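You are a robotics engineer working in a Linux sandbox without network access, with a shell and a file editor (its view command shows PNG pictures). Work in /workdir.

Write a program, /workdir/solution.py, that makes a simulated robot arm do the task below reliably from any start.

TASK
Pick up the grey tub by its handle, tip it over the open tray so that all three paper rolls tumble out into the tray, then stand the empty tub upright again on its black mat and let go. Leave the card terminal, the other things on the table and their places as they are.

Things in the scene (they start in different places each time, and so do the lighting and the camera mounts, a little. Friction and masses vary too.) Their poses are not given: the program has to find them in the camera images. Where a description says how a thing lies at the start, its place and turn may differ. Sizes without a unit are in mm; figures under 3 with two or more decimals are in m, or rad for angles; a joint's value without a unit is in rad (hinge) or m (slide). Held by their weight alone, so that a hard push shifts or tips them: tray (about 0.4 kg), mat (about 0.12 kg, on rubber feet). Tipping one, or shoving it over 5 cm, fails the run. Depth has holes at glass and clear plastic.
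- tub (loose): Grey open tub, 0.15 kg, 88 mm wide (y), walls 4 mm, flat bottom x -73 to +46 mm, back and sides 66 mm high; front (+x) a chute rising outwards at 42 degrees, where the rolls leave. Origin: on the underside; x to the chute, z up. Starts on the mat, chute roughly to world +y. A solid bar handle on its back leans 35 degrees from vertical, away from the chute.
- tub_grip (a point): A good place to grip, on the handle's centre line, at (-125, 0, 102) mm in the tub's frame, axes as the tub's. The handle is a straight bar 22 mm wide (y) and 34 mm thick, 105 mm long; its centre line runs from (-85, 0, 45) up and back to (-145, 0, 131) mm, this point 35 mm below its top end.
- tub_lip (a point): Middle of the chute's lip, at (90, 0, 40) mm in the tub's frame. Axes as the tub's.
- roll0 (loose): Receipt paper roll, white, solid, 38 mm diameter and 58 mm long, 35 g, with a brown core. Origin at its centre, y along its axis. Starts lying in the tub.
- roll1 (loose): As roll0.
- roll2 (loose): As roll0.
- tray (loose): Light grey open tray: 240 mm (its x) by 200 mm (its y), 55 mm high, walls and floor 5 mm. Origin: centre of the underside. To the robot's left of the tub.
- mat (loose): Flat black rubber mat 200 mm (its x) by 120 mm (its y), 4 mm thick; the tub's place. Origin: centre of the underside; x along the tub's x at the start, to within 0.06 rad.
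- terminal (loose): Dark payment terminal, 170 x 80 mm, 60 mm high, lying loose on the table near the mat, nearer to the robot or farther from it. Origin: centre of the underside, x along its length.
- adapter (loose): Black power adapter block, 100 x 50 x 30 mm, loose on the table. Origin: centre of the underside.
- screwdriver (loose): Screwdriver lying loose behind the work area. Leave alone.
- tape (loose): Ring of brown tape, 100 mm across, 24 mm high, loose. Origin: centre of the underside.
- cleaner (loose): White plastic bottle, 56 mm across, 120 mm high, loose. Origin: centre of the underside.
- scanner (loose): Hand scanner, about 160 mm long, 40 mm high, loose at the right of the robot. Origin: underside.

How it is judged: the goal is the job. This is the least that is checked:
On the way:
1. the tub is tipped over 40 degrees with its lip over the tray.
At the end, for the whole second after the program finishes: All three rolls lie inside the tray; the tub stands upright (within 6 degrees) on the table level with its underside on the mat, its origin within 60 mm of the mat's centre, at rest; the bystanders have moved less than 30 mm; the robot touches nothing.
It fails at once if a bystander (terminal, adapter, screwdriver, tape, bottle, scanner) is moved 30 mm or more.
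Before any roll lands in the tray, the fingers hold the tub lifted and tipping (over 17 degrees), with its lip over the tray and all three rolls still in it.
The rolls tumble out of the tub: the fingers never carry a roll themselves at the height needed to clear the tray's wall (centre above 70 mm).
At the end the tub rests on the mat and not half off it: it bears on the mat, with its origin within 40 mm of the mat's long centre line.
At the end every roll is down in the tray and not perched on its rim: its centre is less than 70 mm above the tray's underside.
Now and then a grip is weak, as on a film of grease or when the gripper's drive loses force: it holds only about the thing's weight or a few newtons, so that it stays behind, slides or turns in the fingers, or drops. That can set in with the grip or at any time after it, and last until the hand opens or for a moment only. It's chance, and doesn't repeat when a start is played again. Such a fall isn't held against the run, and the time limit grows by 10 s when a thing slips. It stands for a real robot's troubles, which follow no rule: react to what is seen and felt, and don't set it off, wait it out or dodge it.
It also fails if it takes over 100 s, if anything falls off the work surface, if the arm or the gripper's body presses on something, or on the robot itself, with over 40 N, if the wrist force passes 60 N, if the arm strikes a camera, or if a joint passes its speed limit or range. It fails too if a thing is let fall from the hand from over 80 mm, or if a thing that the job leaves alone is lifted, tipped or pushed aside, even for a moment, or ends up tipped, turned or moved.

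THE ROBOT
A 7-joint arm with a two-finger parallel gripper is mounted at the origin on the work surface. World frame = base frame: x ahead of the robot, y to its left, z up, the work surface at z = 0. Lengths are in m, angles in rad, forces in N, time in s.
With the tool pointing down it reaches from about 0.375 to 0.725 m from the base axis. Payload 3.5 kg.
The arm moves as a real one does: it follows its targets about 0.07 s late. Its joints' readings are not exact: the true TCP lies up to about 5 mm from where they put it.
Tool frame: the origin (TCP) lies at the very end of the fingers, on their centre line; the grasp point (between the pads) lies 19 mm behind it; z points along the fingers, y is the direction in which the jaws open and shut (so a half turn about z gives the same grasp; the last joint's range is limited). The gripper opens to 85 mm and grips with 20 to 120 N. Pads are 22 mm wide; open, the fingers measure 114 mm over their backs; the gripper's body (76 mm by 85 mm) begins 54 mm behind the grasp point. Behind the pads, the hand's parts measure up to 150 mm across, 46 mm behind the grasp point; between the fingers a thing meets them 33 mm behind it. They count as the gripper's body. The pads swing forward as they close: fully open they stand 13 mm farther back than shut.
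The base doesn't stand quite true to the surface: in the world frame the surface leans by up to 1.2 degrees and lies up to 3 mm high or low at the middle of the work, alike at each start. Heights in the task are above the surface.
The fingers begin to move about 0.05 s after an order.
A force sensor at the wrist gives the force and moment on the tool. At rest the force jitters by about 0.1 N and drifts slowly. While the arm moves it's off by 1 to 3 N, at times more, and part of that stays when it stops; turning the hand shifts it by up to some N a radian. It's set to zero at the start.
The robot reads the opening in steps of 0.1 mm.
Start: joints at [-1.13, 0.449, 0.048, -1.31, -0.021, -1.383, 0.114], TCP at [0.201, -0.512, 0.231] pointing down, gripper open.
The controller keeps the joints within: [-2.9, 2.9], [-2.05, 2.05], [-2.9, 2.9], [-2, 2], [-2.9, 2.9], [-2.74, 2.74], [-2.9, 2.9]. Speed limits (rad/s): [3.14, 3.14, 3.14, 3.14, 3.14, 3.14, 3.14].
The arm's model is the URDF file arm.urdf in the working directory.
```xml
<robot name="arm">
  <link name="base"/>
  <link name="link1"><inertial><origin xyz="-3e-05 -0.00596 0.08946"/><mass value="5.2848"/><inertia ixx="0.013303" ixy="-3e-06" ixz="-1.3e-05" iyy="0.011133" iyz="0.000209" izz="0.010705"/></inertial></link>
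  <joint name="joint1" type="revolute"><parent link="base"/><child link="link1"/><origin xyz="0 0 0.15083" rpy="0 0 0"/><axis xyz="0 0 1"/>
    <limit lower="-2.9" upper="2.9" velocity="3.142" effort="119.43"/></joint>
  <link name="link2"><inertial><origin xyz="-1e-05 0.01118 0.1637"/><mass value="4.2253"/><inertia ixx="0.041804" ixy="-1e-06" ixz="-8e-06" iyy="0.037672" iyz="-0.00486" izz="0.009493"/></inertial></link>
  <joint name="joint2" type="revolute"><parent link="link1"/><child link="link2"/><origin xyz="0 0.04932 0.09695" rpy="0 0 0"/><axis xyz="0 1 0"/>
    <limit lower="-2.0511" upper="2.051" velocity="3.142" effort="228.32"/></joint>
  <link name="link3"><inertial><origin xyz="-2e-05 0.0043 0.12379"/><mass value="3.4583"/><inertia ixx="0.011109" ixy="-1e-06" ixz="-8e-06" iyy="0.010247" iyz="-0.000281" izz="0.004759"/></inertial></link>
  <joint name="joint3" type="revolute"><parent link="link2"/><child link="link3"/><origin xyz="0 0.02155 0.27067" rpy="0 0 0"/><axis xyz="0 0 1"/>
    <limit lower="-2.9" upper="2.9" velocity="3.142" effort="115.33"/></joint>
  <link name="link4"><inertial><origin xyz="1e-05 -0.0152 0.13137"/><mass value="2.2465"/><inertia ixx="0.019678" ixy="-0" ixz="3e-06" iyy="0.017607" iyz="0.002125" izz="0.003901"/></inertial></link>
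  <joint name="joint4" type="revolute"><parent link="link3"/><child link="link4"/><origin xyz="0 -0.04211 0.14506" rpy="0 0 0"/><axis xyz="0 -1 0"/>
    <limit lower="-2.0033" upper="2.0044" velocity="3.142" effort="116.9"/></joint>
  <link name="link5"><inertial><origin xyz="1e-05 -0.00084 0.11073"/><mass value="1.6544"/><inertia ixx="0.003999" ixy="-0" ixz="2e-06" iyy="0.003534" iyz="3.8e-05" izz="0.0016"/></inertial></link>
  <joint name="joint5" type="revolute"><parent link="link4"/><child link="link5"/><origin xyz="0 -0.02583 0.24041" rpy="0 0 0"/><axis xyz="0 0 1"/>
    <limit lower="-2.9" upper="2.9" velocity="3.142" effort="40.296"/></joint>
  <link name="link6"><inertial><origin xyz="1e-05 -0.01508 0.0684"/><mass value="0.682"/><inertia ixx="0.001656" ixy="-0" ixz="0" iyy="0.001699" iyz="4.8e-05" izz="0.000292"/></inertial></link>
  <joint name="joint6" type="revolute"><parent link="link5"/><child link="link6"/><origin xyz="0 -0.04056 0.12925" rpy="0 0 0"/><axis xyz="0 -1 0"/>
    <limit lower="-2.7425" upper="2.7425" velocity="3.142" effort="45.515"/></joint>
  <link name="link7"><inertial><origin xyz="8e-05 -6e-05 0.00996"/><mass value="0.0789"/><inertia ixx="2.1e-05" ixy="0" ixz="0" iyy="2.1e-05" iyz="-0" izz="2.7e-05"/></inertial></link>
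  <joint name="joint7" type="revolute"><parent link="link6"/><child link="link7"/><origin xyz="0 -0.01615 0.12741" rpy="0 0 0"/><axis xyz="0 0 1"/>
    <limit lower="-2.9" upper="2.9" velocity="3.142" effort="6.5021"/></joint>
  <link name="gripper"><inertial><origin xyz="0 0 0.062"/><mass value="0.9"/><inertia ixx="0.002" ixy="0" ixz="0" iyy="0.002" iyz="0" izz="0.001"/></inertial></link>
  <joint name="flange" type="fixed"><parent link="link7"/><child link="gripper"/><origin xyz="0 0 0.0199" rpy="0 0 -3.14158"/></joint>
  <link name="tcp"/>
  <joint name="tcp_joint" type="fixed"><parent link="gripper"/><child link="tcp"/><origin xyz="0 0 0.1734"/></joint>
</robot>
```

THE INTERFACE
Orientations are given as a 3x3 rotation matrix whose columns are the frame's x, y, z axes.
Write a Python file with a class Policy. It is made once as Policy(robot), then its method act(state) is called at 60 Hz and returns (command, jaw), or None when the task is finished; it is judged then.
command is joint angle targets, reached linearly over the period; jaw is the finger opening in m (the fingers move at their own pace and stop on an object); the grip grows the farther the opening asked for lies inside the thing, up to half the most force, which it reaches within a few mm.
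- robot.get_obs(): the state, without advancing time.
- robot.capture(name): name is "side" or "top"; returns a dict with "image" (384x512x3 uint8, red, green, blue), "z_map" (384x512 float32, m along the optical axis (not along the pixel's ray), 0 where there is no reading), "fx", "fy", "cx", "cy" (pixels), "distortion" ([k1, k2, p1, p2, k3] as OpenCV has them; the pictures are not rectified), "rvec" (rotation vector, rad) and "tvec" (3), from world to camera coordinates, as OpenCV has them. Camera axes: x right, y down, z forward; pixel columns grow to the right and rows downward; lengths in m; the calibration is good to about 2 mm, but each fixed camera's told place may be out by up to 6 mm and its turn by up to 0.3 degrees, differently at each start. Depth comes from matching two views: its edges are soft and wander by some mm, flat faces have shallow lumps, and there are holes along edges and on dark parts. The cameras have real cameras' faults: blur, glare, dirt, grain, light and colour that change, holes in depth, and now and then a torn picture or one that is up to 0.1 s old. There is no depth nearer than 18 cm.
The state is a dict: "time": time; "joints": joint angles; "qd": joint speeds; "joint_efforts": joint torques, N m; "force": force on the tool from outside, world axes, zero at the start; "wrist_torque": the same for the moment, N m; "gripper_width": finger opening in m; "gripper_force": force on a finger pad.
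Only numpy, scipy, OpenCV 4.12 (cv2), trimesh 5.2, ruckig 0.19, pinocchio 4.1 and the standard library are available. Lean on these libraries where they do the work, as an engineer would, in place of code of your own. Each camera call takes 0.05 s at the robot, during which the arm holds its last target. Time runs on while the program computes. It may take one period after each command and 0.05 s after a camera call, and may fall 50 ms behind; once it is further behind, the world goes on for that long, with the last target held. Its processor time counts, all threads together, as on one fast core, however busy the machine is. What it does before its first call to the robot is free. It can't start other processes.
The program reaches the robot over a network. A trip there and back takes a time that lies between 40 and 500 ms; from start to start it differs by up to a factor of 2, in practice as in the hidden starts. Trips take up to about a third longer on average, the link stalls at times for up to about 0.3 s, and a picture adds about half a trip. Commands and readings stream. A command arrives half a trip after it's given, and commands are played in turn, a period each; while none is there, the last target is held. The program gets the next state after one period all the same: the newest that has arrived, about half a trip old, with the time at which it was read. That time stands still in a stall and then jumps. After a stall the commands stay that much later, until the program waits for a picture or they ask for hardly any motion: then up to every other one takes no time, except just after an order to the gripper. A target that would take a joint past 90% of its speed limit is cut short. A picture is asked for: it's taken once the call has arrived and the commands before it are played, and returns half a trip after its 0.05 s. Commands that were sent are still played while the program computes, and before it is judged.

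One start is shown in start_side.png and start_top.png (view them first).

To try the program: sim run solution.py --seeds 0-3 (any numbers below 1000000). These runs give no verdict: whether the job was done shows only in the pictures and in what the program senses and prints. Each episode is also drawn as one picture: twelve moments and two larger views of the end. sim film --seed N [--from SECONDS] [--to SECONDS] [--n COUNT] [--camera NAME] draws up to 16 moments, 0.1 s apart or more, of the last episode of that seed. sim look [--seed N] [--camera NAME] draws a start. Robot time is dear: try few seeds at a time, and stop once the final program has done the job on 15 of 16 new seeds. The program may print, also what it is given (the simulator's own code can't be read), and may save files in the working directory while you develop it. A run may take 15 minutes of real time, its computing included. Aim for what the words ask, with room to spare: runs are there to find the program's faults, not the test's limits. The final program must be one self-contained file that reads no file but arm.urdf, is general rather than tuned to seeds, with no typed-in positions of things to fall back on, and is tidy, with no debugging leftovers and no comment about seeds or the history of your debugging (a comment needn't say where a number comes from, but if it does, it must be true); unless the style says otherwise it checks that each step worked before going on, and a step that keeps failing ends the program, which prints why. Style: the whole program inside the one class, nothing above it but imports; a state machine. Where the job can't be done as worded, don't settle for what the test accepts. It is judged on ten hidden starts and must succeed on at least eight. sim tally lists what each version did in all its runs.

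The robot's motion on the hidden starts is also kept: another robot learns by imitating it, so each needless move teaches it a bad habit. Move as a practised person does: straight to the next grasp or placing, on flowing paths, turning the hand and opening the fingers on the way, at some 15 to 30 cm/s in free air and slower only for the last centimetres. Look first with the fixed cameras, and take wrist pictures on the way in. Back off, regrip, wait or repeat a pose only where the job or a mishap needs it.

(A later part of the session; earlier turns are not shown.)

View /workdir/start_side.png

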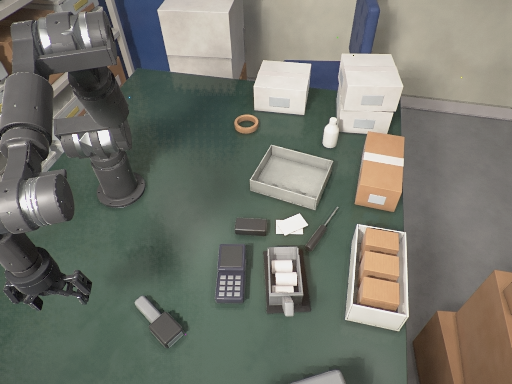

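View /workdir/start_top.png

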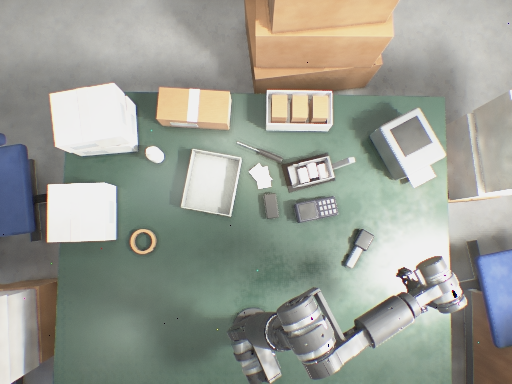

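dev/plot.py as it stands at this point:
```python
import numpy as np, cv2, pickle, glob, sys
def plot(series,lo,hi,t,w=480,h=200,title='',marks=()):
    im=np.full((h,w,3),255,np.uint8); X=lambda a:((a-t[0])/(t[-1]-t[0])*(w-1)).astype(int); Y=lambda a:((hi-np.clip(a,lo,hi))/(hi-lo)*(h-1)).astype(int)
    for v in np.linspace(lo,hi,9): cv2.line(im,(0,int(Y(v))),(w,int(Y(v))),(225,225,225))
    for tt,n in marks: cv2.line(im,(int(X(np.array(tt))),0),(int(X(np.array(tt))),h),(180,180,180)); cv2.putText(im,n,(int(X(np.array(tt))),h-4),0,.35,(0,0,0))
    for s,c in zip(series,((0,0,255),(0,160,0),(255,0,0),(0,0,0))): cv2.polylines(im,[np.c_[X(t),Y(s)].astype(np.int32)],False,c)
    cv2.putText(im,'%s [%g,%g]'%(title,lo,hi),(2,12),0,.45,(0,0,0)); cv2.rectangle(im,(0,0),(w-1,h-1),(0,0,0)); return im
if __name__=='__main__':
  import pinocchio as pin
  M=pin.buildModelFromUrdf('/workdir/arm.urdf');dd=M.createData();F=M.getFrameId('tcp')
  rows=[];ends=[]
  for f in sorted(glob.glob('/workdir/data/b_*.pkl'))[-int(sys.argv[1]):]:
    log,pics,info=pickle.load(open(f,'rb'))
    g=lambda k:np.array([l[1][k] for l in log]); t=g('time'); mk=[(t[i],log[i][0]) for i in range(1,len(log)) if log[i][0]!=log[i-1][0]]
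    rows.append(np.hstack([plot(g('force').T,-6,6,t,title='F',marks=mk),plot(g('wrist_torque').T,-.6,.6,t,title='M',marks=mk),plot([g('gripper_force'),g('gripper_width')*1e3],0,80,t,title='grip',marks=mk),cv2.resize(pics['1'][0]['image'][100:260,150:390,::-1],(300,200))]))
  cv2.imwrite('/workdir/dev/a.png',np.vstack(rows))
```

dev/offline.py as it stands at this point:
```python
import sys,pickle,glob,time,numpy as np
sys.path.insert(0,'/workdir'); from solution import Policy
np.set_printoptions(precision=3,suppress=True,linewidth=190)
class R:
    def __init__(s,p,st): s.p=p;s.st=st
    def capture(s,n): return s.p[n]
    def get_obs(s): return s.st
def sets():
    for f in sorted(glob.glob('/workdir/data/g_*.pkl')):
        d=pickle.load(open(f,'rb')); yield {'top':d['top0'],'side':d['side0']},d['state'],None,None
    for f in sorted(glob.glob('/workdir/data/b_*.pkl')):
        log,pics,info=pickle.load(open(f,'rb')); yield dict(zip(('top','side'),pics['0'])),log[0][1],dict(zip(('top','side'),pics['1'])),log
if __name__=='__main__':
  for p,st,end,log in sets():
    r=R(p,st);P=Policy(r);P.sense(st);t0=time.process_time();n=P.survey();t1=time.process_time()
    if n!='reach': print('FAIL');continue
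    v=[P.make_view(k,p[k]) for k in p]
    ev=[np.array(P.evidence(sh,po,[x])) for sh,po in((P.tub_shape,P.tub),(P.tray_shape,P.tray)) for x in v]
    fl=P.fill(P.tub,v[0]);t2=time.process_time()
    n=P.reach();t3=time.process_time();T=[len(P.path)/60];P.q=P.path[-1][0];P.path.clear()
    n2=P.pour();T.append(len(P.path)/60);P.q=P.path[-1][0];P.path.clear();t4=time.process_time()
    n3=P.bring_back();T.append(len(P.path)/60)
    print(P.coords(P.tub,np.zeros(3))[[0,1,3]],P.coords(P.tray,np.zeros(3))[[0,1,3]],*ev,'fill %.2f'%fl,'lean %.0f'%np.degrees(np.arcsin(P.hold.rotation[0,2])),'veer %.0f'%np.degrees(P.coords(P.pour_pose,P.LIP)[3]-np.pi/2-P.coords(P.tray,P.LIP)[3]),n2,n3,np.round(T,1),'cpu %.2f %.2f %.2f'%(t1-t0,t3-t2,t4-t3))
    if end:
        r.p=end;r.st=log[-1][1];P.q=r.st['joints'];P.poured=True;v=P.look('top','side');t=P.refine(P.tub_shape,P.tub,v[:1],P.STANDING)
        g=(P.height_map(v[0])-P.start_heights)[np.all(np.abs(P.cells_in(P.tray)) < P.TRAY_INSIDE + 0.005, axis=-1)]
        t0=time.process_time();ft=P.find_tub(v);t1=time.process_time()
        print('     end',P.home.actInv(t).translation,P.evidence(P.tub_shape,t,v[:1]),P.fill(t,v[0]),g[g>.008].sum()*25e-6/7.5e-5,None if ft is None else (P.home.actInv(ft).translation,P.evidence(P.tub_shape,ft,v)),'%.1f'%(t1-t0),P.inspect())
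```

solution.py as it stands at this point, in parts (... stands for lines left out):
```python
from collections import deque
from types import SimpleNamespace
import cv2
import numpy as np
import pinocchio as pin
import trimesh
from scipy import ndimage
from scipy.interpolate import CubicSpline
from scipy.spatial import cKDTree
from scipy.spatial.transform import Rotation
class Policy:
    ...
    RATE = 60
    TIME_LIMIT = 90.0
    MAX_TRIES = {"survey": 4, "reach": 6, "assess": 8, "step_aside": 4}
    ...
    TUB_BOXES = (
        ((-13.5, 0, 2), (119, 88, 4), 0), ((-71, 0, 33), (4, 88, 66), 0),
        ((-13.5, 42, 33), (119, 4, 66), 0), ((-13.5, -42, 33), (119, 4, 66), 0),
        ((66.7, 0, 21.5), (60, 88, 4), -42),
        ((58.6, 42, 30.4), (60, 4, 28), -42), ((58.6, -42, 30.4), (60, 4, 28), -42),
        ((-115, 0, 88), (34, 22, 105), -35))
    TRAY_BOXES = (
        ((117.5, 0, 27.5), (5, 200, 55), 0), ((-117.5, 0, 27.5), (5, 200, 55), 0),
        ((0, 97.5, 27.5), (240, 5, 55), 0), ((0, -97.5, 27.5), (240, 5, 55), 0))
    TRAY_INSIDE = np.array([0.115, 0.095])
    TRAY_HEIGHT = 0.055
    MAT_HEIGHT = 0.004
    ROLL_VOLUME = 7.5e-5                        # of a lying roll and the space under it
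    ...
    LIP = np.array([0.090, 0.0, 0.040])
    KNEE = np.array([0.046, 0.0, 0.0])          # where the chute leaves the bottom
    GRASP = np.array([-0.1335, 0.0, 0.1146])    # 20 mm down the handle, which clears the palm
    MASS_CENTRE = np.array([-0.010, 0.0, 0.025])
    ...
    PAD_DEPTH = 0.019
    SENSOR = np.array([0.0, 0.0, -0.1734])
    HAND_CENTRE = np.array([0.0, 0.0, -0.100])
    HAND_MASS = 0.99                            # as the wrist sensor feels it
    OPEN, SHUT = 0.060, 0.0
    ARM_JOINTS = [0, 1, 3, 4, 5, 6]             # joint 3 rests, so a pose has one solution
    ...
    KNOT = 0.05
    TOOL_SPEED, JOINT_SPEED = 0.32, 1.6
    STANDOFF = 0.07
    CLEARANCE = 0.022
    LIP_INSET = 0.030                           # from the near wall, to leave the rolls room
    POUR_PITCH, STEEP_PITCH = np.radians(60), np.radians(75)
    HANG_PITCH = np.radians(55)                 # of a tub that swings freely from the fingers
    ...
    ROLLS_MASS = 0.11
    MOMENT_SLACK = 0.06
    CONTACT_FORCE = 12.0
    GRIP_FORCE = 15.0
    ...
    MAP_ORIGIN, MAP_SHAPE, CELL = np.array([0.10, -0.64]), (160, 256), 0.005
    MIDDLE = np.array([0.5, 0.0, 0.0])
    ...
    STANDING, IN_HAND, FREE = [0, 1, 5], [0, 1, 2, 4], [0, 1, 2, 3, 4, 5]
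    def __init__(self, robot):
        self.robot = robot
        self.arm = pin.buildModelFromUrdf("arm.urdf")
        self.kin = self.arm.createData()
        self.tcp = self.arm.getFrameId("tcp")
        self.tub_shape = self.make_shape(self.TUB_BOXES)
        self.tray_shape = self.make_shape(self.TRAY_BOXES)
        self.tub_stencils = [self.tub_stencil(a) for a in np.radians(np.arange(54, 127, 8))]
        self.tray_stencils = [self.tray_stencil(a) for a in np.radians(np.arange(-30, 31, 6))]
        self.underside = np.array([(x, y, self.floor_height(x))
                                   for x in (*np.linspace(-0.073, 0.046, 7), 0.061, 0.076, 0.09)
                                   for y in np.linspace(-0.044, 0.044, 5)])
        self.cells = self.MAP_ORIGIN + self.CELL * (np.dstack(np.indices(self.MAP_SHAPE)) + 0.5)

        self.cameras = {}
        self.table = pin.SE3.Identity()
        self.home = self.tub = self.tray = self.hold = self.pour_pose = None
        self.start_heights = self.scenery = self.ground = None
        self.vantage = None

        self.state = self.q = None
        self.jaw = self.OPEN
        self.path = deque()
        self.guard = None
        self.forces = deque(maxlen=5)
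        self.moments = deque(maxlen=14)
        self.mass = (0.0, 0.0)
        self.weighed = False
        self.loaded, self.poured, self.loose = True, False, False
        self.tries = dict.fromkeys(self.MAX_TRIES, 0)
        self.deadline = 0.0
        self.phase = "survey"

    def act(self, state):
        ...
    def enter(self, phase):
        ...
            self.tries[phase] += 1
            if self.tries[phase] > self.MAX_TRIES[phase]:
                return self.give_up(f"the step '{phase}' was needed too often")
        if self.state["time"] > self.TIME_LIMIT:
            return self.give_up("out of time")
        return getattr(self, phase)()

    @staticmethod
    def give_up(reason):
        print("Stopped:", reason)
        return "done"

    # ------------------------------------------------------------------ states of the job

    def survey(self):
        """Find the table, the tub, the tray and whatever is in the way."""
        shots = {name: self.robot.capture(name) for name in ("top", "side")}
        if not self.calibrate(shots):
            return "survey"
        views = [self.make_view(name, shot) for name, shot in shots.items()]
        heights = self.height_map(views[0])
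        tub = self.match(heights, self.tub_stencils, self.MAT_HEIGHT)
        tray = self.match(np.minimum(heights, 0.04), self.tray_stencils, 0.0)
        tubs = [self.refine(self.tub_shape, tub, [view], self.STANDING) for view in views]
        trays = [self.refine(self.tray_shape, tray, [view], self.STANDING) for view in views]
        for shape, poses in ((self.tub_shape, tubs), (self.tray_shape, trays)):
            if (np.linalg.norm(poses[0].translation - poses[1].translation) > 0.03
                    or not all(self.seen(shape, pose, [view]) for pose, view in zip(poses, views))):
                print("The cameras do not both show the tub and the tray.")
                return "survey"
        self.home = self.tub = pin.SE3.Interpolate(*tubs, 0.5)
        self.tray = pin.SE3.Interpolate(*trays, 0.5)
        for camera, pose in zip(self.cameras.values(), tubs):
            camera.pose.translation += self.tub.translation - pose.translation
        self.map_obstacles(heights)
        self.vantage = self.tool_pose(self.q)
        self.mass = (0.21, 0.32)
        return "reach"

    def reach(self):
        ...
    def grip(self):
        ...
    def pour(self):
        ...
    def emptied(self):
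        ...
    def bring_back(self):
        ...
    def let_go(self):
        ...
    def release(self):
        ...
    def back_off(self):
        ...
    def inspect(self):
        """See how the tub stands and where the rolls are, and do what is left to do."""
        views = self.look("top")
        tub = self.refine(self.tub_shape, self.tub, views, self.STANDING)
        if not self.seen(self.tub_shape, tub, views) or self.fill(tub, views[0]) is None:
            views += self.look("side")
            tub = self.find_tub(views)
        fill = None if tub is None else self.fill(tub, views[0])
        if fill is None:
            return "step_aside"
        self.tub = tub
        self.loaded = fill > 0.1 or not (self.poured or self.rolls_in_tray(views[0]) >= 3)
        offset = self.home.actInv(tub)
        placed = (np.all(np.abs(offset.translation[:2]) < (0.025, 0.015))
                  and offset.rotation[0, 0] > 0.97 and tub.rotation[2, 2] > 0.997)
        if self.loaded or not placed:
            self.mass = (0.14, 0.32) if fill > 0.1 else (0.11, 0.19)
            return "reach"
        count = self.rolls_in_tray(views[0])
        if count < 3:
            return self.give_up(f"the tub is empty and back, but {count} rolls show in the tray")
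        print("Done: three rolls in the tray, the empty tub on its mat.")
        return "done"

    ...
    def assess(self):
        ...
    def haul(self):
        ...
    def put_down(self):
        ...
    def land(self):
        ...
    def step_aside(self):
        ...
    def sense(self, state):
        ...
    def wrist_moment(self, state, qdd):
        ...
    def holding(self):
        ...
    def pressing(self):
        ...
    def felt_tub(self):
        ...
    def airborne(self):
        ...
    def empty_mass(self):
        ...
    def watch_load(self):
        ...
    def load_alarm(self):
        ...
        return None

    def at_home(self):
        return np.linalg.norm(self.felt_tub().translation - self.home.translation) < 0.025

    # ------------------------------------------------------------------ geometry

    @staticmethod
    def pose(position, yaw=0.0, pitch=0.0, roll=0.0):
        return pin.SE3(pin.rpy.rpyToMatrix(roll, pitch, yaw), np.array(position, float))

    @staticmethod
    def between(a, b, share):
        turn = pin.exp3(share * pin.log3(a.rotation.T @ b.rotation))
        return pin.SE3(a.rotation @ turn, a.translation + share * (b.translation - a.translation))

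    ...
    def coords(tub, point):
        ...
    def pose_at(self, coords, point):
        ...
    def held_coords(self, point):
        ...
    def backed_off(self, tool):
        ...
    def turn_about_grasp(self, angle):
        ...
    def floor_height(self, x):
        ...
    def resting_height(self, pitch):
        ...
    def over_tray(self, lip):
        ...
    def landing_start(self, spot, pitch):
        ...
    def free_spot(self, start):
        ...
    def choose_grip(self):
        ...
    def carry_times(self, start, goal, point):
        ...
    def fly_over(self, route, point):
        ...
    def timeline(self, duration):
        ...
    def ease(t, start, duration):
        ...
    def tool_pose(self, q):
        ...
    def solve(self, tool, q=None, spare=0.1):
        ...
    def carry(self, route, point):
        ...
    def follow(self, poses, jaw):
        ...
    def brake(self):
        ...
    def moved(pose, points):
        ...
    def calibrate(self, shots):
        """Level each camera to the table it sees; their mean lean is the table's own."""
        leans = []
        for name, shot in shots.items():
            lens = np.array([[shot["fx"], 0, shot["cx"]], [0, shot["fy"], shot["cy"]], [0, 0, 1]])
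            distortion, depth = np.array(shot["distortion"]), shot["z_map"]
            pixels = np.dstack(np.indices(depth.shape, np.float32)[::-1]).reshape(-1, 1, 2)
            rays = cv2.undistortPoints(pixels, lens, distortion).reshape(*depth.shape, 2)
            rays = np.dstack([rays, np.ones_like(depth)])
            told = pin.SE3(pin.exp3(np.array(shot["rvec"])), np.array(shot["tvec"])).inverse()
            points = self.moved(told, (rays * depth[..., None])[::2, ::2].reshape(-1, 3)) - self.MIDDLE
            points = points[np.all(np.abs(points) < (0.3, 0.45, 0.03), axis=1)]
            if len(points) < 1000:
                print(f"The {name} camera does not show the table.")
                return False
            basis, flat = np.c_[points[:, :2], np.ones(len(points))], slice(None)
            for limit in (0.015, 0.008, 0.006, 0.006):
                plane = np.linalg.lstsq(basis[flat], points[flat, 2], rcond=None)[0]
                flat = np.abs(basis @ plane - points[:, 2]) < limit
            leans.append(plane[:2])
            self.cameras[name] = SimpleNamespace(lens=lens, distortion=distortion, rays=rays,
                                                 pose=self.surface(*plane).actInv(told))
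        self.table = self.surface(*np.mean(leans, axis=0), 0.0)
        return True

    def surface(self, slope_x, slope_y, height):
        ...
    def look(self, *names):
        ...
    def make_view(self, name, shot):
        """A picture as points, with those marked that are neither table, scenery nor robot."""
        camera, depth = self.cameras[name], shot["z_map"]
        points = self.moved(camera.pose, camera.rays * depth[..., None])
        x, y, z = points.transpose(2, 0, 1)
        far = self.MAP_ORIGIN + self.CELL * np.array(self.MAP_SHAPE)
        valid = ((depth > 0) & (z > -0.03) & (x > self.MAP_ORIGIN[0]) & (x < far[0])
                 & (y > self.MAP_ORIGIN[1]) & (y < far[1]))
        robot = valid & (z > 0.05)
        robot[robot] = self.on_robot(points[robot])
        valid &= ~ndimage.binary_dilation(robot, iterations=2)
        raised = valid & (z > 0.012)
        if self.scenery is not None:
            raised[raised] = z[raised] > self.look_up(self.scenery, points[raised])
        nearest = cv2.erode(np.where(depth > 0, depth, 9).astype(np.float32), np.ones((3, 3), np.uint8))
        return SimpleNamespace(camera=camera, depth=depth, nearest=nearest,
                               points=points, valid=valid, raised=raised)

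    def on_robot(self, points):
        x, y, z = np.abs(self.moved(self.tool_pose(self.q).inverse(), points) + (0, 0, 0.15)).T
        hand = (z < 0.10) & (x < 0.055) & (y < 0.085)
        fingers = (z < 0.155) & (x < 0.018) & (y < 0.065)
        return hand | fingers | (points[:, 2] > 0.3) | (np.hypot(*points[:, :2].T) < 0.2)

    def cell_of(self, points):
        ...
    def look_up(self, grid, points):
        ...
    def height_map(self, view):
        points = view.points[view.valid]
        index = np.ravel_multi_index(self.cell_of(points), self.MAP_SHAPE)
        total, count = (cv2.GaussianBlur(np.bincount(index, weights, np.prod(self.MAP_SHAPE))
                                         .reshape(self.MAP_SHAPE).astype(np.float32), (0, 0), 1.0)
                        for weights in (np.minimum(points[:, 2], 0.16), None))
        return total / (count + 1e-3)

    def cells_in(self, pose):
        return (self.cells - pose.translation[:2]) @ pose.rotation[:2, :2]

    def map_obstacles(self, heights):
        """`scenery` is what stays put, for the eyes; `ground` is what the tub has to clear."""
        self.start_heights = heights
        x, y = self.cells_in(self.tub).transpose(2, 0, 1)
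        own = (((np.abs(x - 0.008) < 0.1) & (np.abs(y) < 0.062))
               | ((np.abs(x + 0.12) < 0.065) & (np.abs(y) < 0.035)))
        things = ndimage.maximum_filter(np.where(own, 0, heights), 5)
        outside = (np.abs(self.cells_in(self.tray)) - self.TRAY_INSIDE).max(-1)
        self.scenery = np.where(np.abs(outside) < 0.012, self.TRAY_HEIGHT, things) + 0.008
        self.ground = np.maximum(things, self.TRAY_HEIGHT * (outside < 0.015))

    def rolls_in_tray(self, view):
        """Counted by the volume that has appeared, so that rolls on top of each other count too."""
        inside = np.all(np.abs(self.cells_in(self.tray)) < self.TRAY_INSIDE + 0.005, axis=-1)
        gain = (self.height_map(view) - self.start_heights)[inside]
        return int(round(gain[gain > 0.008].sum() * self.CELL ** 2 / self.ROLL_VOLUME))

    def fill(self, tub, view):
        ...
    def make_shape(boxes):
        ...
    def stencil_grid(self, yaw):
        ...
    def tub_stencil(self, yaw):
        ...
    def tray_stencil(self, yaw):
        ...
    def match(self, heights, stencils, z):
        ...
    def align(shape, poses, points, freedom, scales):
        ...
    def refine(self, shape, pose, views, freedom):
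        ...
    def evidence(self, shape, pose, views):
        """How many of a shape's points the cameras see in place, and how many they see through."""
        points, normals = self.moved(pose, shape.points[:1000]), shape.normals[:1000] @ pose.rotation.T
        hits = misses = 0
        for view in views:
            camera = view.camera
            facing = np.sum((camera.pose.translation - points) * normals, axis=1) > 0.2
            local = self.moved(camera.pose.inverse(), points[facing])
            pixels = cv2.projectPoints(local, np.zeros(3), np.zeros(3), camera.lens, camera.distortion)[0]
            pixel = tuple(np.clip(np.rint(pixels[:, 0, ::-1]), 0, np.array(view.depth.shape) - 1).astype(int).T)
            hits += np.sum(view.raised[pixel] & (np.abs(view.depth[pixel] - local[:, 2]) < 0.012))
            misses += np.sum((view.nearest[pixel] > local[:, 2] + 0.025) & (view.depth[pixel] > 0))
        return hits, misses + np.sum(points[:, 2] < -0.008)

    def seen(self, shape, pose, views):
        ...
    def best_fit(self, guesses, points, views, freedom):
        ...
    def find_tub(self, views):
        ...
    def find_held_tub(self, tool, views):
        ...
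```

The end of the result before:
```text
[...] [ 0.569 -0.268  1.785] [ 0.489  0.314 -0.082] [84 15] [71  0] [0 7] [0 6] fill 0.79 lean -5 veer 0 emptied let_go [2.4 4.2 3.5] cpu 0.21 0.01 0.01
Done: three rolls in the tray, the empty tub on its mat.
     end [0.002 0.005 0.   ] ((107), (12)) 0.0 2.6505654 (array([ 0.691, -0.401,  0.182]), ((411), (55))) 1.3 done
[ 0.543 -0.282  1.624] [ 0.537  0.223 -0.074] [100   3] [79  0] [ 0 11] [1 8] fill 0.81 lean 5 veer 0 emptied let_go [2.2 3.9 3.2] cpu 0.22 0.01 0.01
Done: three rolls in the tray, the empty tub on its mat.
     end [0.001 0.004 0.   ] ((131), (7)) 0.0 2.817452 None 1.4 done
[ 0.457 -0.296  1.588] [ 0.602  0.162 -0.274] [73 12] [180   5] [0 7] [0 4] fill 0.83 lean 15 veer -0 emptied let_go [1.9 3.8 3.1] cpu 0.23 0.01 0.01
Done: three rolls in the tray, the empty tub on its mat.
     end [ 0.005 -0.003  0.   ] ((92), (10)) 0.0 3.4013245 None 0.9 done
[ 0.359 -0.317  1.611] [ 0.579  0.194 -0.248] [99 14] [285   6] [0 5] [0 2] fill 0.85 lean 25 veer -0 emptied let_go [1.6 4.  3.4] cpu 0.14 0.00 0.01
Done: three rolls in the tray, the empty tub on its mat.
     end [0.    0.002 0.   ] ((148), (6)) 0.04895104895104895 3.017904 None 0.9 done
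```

```bash
cd /workdir; python3 - <<'E'
s=open('solution.py').read()
s=s.replace('''        robot = valid & (z > 0.05)
''','''        robot = (depth > 0) & (z > 0.05)
''')
s=s.replace('''        x, y, z = np.abs(self.moved(self.tool_pose(self.q).inverse(), points) + (0, 0, 0.15)).T
        hand = (z < 0.10) & (x < 0.055) & (y < 0.085)
        fingers = (z < 0.155) & (x < 0.018) & (y < 0.065)
        return hand | fingers | (points[:, 2] > 0.3) | (np.hypot(*points[:, :2].T) < 0.2)
''','''        x, y, z = self.moved(self.tool_pose(self.q).inverse(), points).T
        fingers = (z < 0.005) & (z > -0.05) & (np.abs(x) < 0.018) & (np.abs(y) < 0.065)
        hand = (z <= -0.05) & (z > -0.17) & (np.abs(x) < 0.055) & (np.abs(y) < 0.085)
        wrist = (z <= -0.17) & (np.hypot(x, y) < 0.13)
        return fingers | hand | wrist | (points[:, 2] > 0.32) | (np.hypot(*points[:, :2].T) < 0.2)
''')
s=s.replace('''        self.ground = np.maximum(''','''        self.scenery[ndimage.maximum_filter(things, 5) > 0.1] = np.inf
        self.ground = np.maximum(''')
s=s.replace('''            hits += np.sum(view.raised[pixel] & (np.abs(view.depth[pixel] - local[:, 2]) < 0.012))
            misses += np.sum((view.nearest[pixel] > local[:, 2] + 0.025) & (view.depth[pixel] > 0))
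''','''            behind = view.depth[pixel] - local[:, 2]        # blur puts thin walls too far away
            hits += np.sum(view.raised[pixel] & (behind > -0.012) & (behind < 0.02))
            misses += np.sum((view.nearest[pixel] > local[:, 2] + 0.035) & (behind > 0))
''')
open('solution.py','w').write(s)
s=open('dev/offline.py').read()
s=s.replace("    v=[P.make_view(k,p[k]) for k in p]\n","    sc=P.scenery;P.scenery=None;v=[P.make_view(k,p[k]) for k in p];P.scenery=sc\n")
s=s.replace("        t0=time.process_time();ft","        ims.append(np.hstack([np.where(x.raised[...,None],[0,0,255],end[k]['image'][...,::-1]//np.where(x.valid,1,2)[...,None]) for k,x in zip(end,v)]).astype(np.uint8))\n        t0=time.process_time();ft")
s=s.replace("if __name__=='__main__':","if __name__=='__main__':\n  import cv2;ims=[]")+"  cv2.imwrite('/workdir/dev/a.png',np.vstack([np.hstack(ims[i:i+2]) for i in (0,2,4)]))\n"
open('dev/offline.py','w').write(s)
E
OMP_NUM_THREADS=1 python3 dev/offline.py 2>&1 | sed 's/np.int64//g' | grep -v Done | cut -c1-150
```

View /workdir/dev/a.png

```text
[ 0.464 -0.317  1.671] [ 0.615  0.144 -0.17 ] [89 12] [168   1] [154   0] [299   2] fill 0.85 lean 5 veer 0 emptied let_go [2.  3.8 3.1] cpu 0.16 0.01
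[ 0.578 -0.293  1.47 ] [0.476 0.13  0.265] [195   2] [106   0] [59  2] [230   9] fill 0.80 lean 5 veer -0 emptied let_go [2.3 3.7 2.9] cpu 0.16 0.01 0
[ 0.621 -0.295  1.329] [0.413 0.27  0.04 ] [257   0] [112   0] [99  2] [275   3] fill 0.86 lean -5 veer 0 emptied let_go [2.4 4.3 3.5] cpu 0.16 0.01 0
[ 0.539 -0.319  1.568] [ 0.564  0.246 -0.232] [88  1] [102   1] [159   3] [359   1] fill 0.76 lean 5 veer 0 emptied let_go [2.2 4.1 3.4] cpu 0.16 0.01
[ 0.446 -0.216  1.242] [ 0.45   0.337 -0.122] [91  4] [295   5] [171   2] [336   6] fill 0.80 lean 25 veer -0 emptied let_go [1.9 4.1 3.3] cpu 0.16 0.
[ 0.644 -0.21   1.421] [ 0.596  0.234 -0.262] [257   1] [71  0] [155   1] [354   0] fill 0.82 lean 5 veer 0 emptied let_go [2.6 3.7 3. ] cpu 0.16 0.01
[ 0.409 -0.137  1.4  ] [ 0.416  0.24  -0.077] [82  7] [285   3] [91  0] [363   0] fill 0.78 lean 25 veer 0 emptied let_go [2.  3.4 2.7] cpu 0.15 0.01 
[ 0.395 -0.335  1.497] [ 0.562  0.229 -0.238] [92  9] [289   3] [163   1] [366   0] fill 0.77 lean 25 veer 0 emptied let_go [1.7 4.2 3.5] cpu 0.14 0.0
[ 0.453 -0.287  1.457] [0.512 0.26  0.172] [105   7] [317   5] [146   0] [226   6] fill 0.85 lean 25 veer -0 emptied let_go [1.9 4.  3.3] cpu 0.16 0.0
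[ 0.486 -0.24   1.764] [0.641 0.234 0.172] [83  1] [72  3] [155   0] [245  18] fill 0.80 lean 15 veer -0 emptied let_go [2.2 3.9 3.2] cpu 0.24 0.01 0.
[ 0.641 -0.151  1.742] [ 0.568  0.205 -0.208] [153   2] [71  4] [162   1] [360   1] fill 0.76 lean -5 veer 0 emptied let_go [2.8 3.5 2.8] cpu 0.16 0.0
[ 0.441 -0.148  1.344] [ 0.369  0.288 -0.272] [92  4] [267   3] [96  0] [353   5] fill 0.82 lean 25 veer 20 emptied let_go [2.  3.7 3. ] cpu 0.14 0.01
[ 0.539 -0.319  1.568] [ 0.564  0.246 -0.232] [88  1] [102   1] [159   3] [359   1] fill 0.76 lean 5 veer 0 emptied let_go [2.2 4.1 3.4] cpu 0.15 0.01
     end [ 0.004 -0.004  0.   ] ((191), (3)) 0.0 2.847246 (array([ 0.004, -0.006,  0.   ]), ((173), (2))) 0.7 done
[ 0.578 -0.293  1.47 ] [0.476 0.13  0.265] [195   2] [106   0] [59  2] [230   9] fill 0.80 lean 5 veer -0 emptied let_go [2.3 3.7 2.9] cpu 0.19 0.01 0
     end [0.002 0.004 0.   ] ((207), (1)) 0.0 2.9659247 (array([0.   , 0.004, 0.   ]), ((251), (5))) 0.9 done
[ 0.464 -0.317  1.671] [ 0.615  0.144 -0.17 ] [89 12] [168   1] [154   0] [299   2] fill 0.85 lean 5 veer 0 emptied let_go [2.  3.8 3.1] cpu 0.18 0.01
     end [0.005 0.004 0.   ] ((115), (6)) 0.011940298507462687 3.145417 (array([0.005, 0.004, 0.   ]), ((154), (7))) 0.7 done
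[ 0.621 -0.295  1.329] [0.413 0.27  0.04 ] [257   0] [112   0] [99  2] [275   3] fill 0.86 lean -5 veer 0 emptied let_go [2.4 4.3 3.5] cpu 0.15 0.01 0
     end [0.002 0.001 0.   ] ((308), (0)) 0.0 2.651589 (array([0.001, 0.   , 0.   ]), ((366), (0))) 0.8 done
[ 0.542 -0.211  1.78 ] [0.522 0.145 0.151] [109   3] [69  7] [158   0] [225   6] fill 0.76 lean 5 veer -0 emptied let_go [2.4 3.4 2.7] cpu 0.14 0.01 0
     end [0.002 0.002 0.   ] ((140), (3)) 0.0 2.8551311 (array([0.002, 0.002, 0.   ]), ((141), (4))) 0.6 done
[ 0.549 -0.225  1.642] [0.526 0.189 0.221] [111   4] [87  1] [149   1] [238   4] fill 0.76 lean 15 veer 0 emptied let_go [2.3 3.5 2.8] cpu 0.14 0.01 0
     end [0.002 0.003 0.   ] ((122), (9)) 0.0 2.8952734 (array([0.001, 0.005, 0.   ]), ((124), (5))) 0.8 done
[ 0.449 -0.288  1.864] [0.475 0.255 0.073] [98  9] [77  1] [146   6] [295   6] fill 0.81 lean 15 veer 0 emptied let_go [2.  4.  3.3] cpu 0.15 0.01 0.0
     end [0.002 0.    0.   ] ((108), (7)) 0.006600660066006601 2.9152124 (array([0.004, 0.003, 0.005]), ((110), (16))) 0.7 done
[ 0.483 -0.27   1.46 ] [ 0.531  0.328 -0.265] [106   3] [313   1] [191   2] [356   3] fill 0.84 lean 25 veer 0 emptied let_go [2.  4.3 3.6] cpu 0.19 0
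     end [0.    0.002 0.   ] ((138), (2)) 0.0 3.0355535 (array([-0.   ,  0.004,  0.   ]), ((460), (2))) 0.7 done
[ 0.569 -0.268  1.785] [ 0.489  0.314 -0.082] [92  4] [74  0] [200   2] [295   2] fill 0.79 lean -5 veer 0 emptied let_go [2.4 4.2 3.5] cpu 0.14 0.01 
     end [0.002 0.005 0.   ] ((121), (1)) 0.0 2.6505654 (array([0.001, 0.007, 0.   ]), ((141), (2))) 0.8 done
[ 0.543 -0.282  1.624] [ 0.537  0.223 -0.074] [107   2] [86  0] [163   1] [289   4] fill 0.81 lean 5 veer 0 emptied let_go [2.2 3.9 3.2] cpu 0.15 0.01
     end [0.001 0.004 0.   ] ((139), (5)) 0.0 2.817452 (array([0.   , 0.004, 0.   ]), ((191), (5))) 0.9 done
[ 0.457 -0.296  1.588] [ 0.602  0.162 -0.274] [84 10] [199   3] [162   1] [380   3] fill 0.83 lean 15 veer -0 emptied let_go [1.9 3.8 3.1] cpu 0.20 0.
     end [ 0.005 -0.003  0.   ] ((103), (9)) 0.0 3.4013245 (array([ 0.003, -0.005,  0.   ]), ((262), (5))) 0.8 done
[ 0.359 -0.317  1.611] [ 0.579  0.194 -0.248] [99  7] [307   6] [161   1] [351   2] fill 0.85 lean 25 veer -0 emptied let_go [1.6 4.  3.4] cpu 0.14 0.
     end [0.    0.002 0.   ] ((152), (4)) 0.05226480836236934 3.017904 (array([0.002, 0.004, 0.   ]), ((476), (7))) 0.7 done
```

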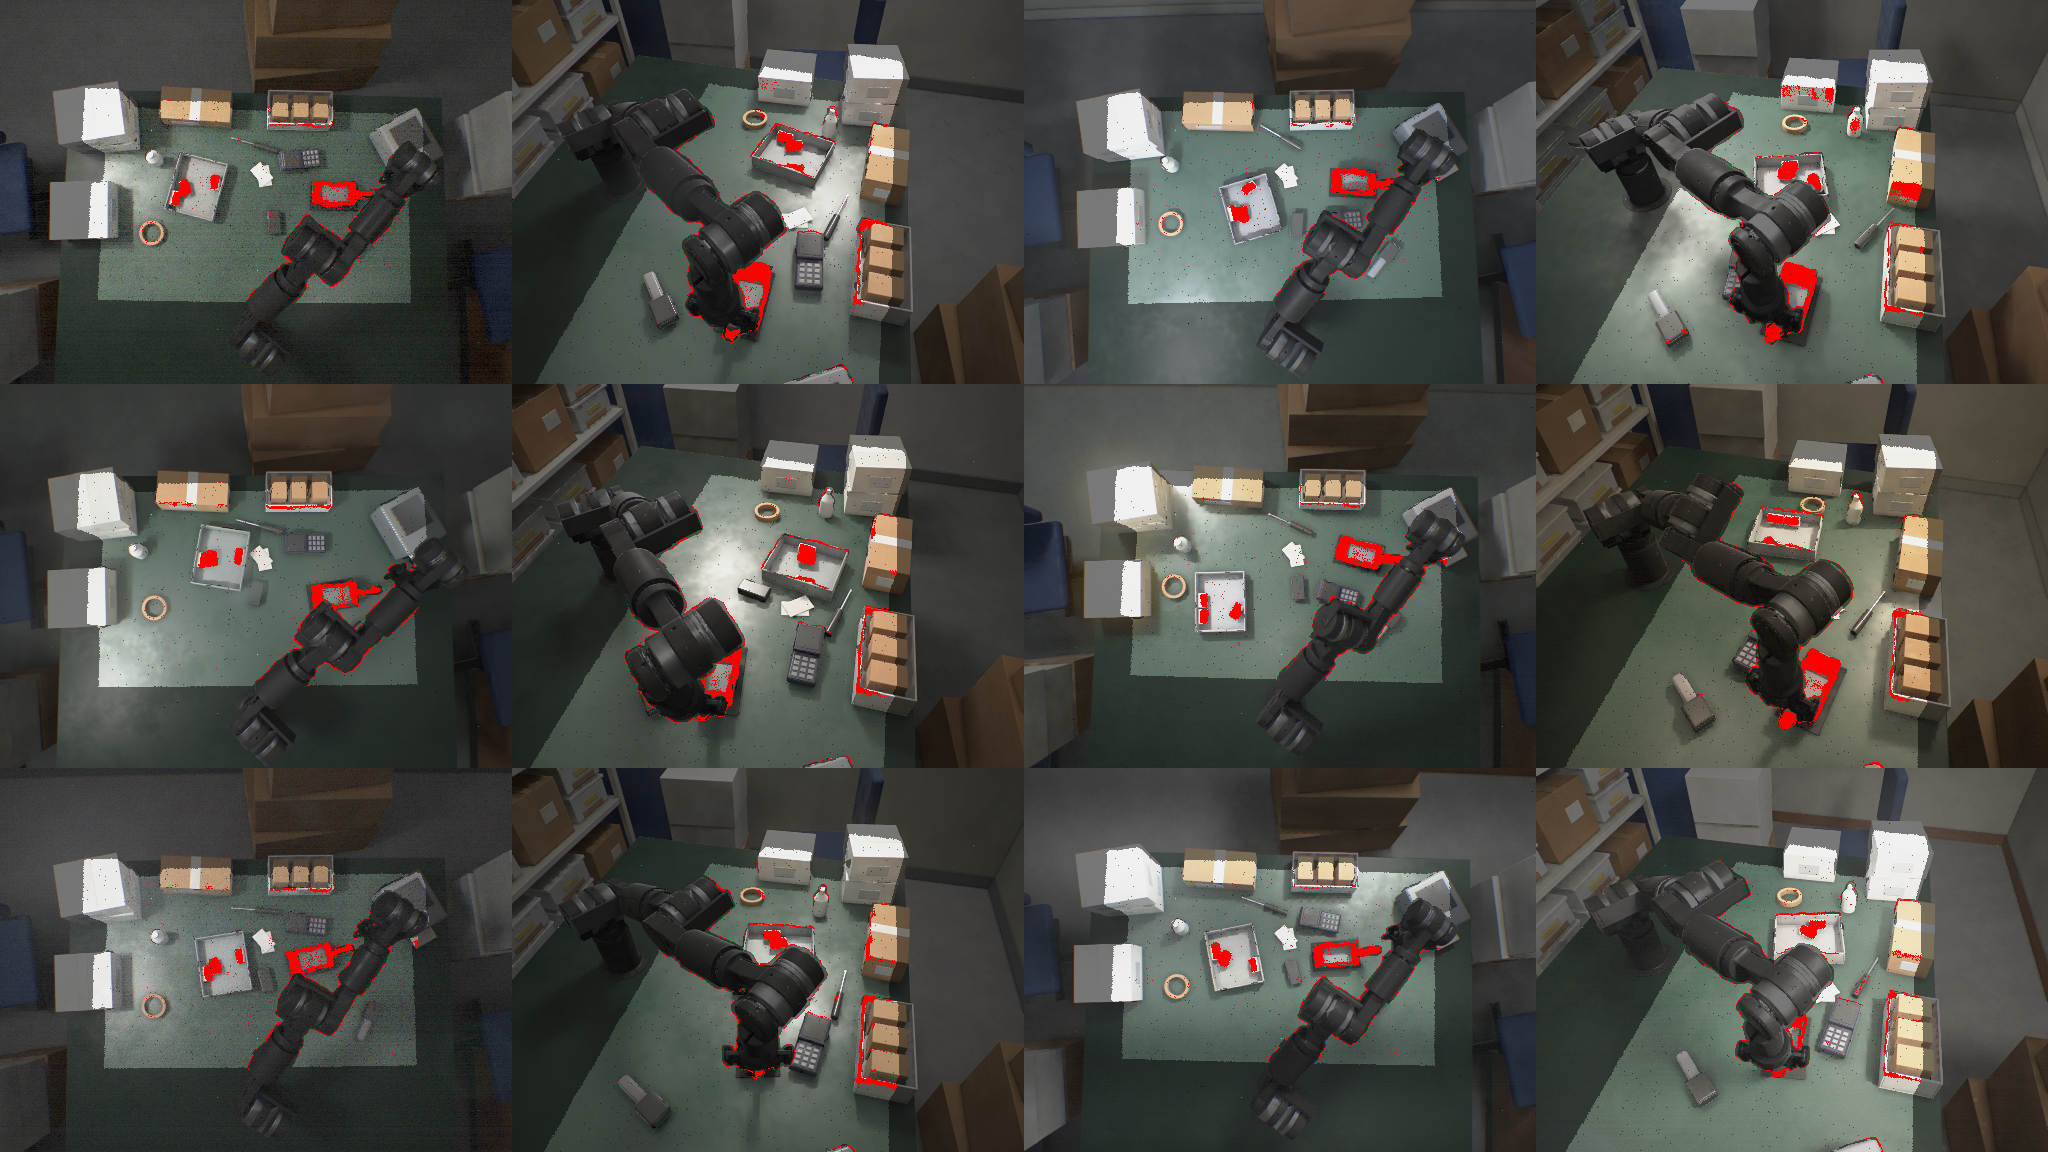

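```bash
cd /workdir; python3 - <<'E'
s=open('solution.py').read()
s=s.replace('''        valid &= ~ndimage.binary_dilation(robot, iterations=2)
        raised = valid & (z > 0.012)
        if self.scenery is not None:
            raised[raised] = z[raised] > self.look_up(self.scenery, points[raised])
''','''        valid &= cv2.dilate(robot.astype(np.uint8), np.ones((7, 7), np.uint8)) == 0
        raised = valid & (z > 0.012) & (depth < camera.scenery - 0.015)
''')
s=s.replace('''rays=rays,
                                                 pose=self''','''rays=rays,
                                                 scenery=np.inf, pose=self''')
a=s.index('    def map_obstacles');b=s.index('    def rolls_in_tray')
s=s[:a]+'''    def under_tub(self, points):
        x, y = np.moveaxis(self.in_plan(self.tub, points), -1, 0)
        return (((np.abs(x - 0.008) < 0.1) & (np.abs(y) < 0.062))
                | ((np.abs(x + 0.12) < 0.065) & (np.abs(y) < 0.035)))

    def remember_scene(self, views, heights):
        """Keep what stays put: as depth, to tell new things from it, and as ground to clear."""
        for view in views:
            view.camera.scenery = np.where(view.valid & ~self.under_tub(view.points), view.nearest, np.inf)
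            view.camera.scenery[view.depth == 0] = view.nearest[view.depth == 0]
        self.start_heights = heights
        things = ndimage.maximum_filter(np.where(self.under_tub(self.cells), 0, heights), 5)
        self.ground = np.maximum(things, self.TRAY_HEIGHT * self.tray_cells(0.015))

    def tray_cells(self, margin):
        return np.all(np.abs(self.in_plan(self.tray, self.cells)) < self.TRAY_INSIDE + margin, axis=-1)

'''+s[b:]
s=s.replace('''    def cells_in(self, pose):
        return (self.cells - pose.translation[:2]) @ pose.rotation[:2, :2]
''','''    @staticmethod
    def in_plan(pose, points):
        return (points[..., :2] - pose.translation[:2]) @ pose.rotation[:2, :2]
''')
s=s.replace('''        inside = np.all(np.abs(self.cells_in(self.tray)) < self.TRAY_INSIDE + 0.005, axis=-1)
        gain = (self.height_map(view) - self.start_heights)[inside]
''','''        gain = (self.height_map(view) - self.start_heights)[self.tray_cells(0.005)]
''')
s=s.replace("self.map_obstacles(heights)","self.remember_scene(views, heights)").replace("self.start_heights = self.scenery = self.ground","self.start_heights = self.ground")
s=s.replace("fill > 0.1 ","fill > 0.13 ")
open('solution.py','w').write(s)
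s=open('dev/offline.py').read()
s=s.replace("sc=P.scenery;P.scenery=None;v=[P.make_view(k,p[k]) for k in p];P.scenery=sc","v=[P.make_view(k,p[k]) for k in p]").replace("np.all(np.abs(P.cells_in(P.tray)) < P.TRAY_INSIDE + 0.005, axis=-1)","P.tray_cells(.005)")
open('dev/offline.py','w').write(s)
E
OMP_NUM_THREADS=1 python3 dev/offline.py 2>&1 | sed 's/np.int64//g' | grep -E 'end|FAIL|Err' | cut -c1-150
cat > dev/tail.py <<'E'

import pickle, time
Base=Policy
class Spy:
    def __init__(s,r): s.r=r; s.shots=[]
    def capture(s,n):
        c=s.r.capture(n); s.shots.append((n,c,s.r.get_obs())); return c
    def get_obs(s): return s.r.get_obs()
class Policy(Base):
    def __init__(s,robot):
        Base.__init__(s,Spy(robot)); s.log=[]; s.tag=''; s.t0=0; s.on=None; s.used=False; s.fits=[]
    def enter(s,p):
        if p!=s.tag: print('  %.2f %s'%(s.state['time'],p)); s.t0=len(s.log)
        s.tag=p
        n=Base.enter(s,p)
        if p=='assess': s.fits.append((len(s.robot.shots),(s.tool_pose(s.q)*s.hold.inverse()).homogeneous))
        if p=='inspect': s.fits.append((len(s.robot.shots),s.tub.homogeneous)); print('    tub',np.round(s.coords(s.home.actInv(s.tub),np.zeros(3)),3),s.loaded)
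        return n
    def act(s,st):
        c=Base.act(s,st)
        if c is not None and FAULT and not s.used:
            tag,when,dur,squeeze=FAULT
            if s.on is None and s.tag==tag and len(s.log)-s.t0>=when*60: s.on=len(s.log); s.w=st['gripper_width']; print('  fault on %.2f'%st['time'])
            if s.on is not None:
                if c[1]>.03 or len(s.log)-s.on>dur*60: s.used=True
                else: c=(c[0],s.w-squeeze)
        r=None
        if s.moments and s.guard==s.load_alarm: r=(*s.moments[-1][:2],*s.mass)
        s.log.append((s.tag,st,c,r))
        if c is None: pickle.dump((s.log,s.robot.shots,s.fits,FAULT,s.home.homogeneous,s.tray.homogeneous,{k:v.pose.homogeneous for k,v in s.cameras.items()}),open('/workdir/data/r_%d.pkl'%time.time_ns(),'wb'))
        return c
E
cat > dev/go.sh <<'E'
#!/bin/bash
cd /workdir; (cat solution.py; echo; echo "FAULT=$2"; cat dev/tail.py) > dev/run.py; sim run dev/run.py --seeds $1
E
cat > dev/pl.py <<'E'
from plot import *
rows=[]
for f in sorted(glob.glob('/workdir/data/r_*.pkl'))[-int(sys.argv[1]):]:
    log,shots,*_=pickle.load(open(f,'rb'))
    g=lambda k:np.array([l[1][k] for l in log]); t=g('time'); mk=[(t[i],log[i][0][:4]) for i in range(1,len(log)) if log[i][0]!=log[i-1][0]]
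    r=np.array([l[3] or (0,0,0,0) for l in log])
    last=[s for s in shots if s[0]=='top'][-1][1]
    rows.append(np.hstack([plot(g('force').T,-16,16,t,title='F',marks=mk),plot([r[:,0]-r[:,1]*r[:,2],r[:,2]/2],-.2,.2,t,title='res',marks=mk),plot([g('gripper_force'),g('gripper_width')*1e3],0,80,t,title='grip',marks=mk),cv2.resize(last['image'][110:250,160:370,::-1],(300,200),interpolation=cv2.INTER_CUBIC)]))
cv2.imwrite('/workdir/dev/a.png',np.vstack(rows))
E
chmod +x dev/go.sh; dev/go.sh 20-23 None; cd dev; python3 pl.py 4
```

View /workdir/dev/a.png

```text
     end [ 0.004 -0.004  0.   ] ((181), (3)) 0.0 2.847246 (array([ 0.004, -0.006,  0.   ]), ((167), (3))) 0.7 done
     end [0.002 0.004 0.   ] ((204), (1)) 0.0 2.9659247 (array([0.001, 0.004, 0.   ]), ((241), (6))) 0.9 done
     end [0.006 0.005 0.   ] ((107), (6)) 0.0 3.145417 (array([0.004, 0.003, 0.005]), ((208), (19))) 0.7 done
     end [0.002 0.001 0.   ] ((307), (2)) 0.0 2.651589 (array([0.001, 0.   , 0.   ]), ((353), (0))) 0.7 done
     end [0.001 0.002 0.   ] ((131), (3)) 0.0 2.8551311 (array([-0.003, -0.001,  0.002]), ((113), (11))) 0.8 done
     end [0.002 0.003 0.   ] ((123), (9)) 0.0 2.8952734 (array([0.001, 0.006, 0.   ]), ((120), (5))) 0.6 done
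     end [0.002 0.    0.   ] ((111), (8)) 0.0033444816053511705 2.9152124 (array([0.002, 0.   , 0.   ]), ((111), (8))) 0.6 done
     end [0.    0.003 0.   ] ((130), (2)) 0.0 3.0355535 (array([-0.   ,  0.004,  0.   ]), ((451), (2))) 0.8 done
     end [0.002 0.006 0.   ] ((114), (1)) 0.0 2.6505654 (array([0.001, 0.008, 0.   ]), ((136), (3))) 0.7 done
     end [0.001 0.005 0.   ] ((131), (4)) 0.0 2.817452 (array([0.001, 0.005, 0.   ]), ((178), (3))) 0.6 done
     end [ 0.005 -0.005  0.   ] ((102), (6)) 0.0 3.4013245 (array([ 0.003, -0.005,  0.   ]), ((244), (5))) 0.7 done
     end [0.    0.003 0.   ] ((148), (7)) 0.00796812749003984 3.017904 (array([0.001, 0.004, 0.   ]), ((454), (8))) 0.8 done
seed 20: ran (13.96 s, 0.17 s of it while the program computed)
  peaks (forces smoothed over 0.04 s; joint_speed as a share of its limit): {'wrist_N': 7.26, 'joint_speed': 0.41}
  printed:
      0.00 survey
      0.00 reach
      2.64 grip
      3.29 pour
      7.42 emptied
      7.42 bring_back
      10.92 let_go
      10.92 release
      11.34 back_off
      12.07 inspect
    Done: three rolls in the tray, the empty tub on its mat.
        tub [ 0.004  0.004  0.    -0.014  0.     0.   ] False
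seed 21: ran (14.23 s, 0.1 s of it while the program computed)
  peaks (forces smoothed over 0.04 s; joint_speed as a share of its limit): {'wrist_N': 5.26, 'joint_speed': 0.46}
  printed:
      0.00 survey
      0.00 reach
      3.02 grip
      3.71 pour
      7.67 emptied
      7.67 bring_back
      10.89 let_go
      10.89 release
      11.47 back_off
      12.17 inspect
    Done: three rolls in the tray, the empty tub on its mat.
        tub [-0.     0.002  0.     0.004 -0.     0.   ] False
seed 22: ran (13.62 s, 0.17 s of it while the program computed)
  peaks (forces smoothed over 0.04 s; joint_speed as a share of its limit): {'wrist_N': 6.99, 'joint_speed': 0.34}
  printed:
      0.00 survey
      0.00 reach
      2.64 grip
      3.20 pour
      7.25 emptied
      7.25 bring_back
      10.61 let_go
      10.61 release
      11.01 back_off
      11.72 inspect
    Done: three rolls in the tray, the empty tub on its mat.
        tub [ 0.004  0.004  0.    -0.019  0.     0.   ] False
seed 23: ran (14.26 s, 0.19 s of it while the program computed)
  peaks (forces smoothed over 0.04 s; joint_speed as a share of its limit): {'wrist_N': 5.26, 'joint_speed': 0.34}
  printed:
      0.00 survey
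      0.00 reach
      3.37 grip
      3.92 pour
      7.96 emptied
      7.96 bring_back
      11.19 let_go
      11.19 release
      11.62 back_off
      12.32 inspect
    Stopped: the tub is empty and back, but 2 rolls show in the tray
        tub [ 0.002  0.004  0.    -0.001  0.     0.   ] False
seed 20 drawn, picture: /workdir/pics/film_30_20.png
seed 21 drawn, picture: /workdir/pics/film_30_21.png
seed 22 drawn, picture: /workdir/pics/film_30_22.png
seed 23 drawn, picture: /workdir/pics/film_30_23.png
4 run
```

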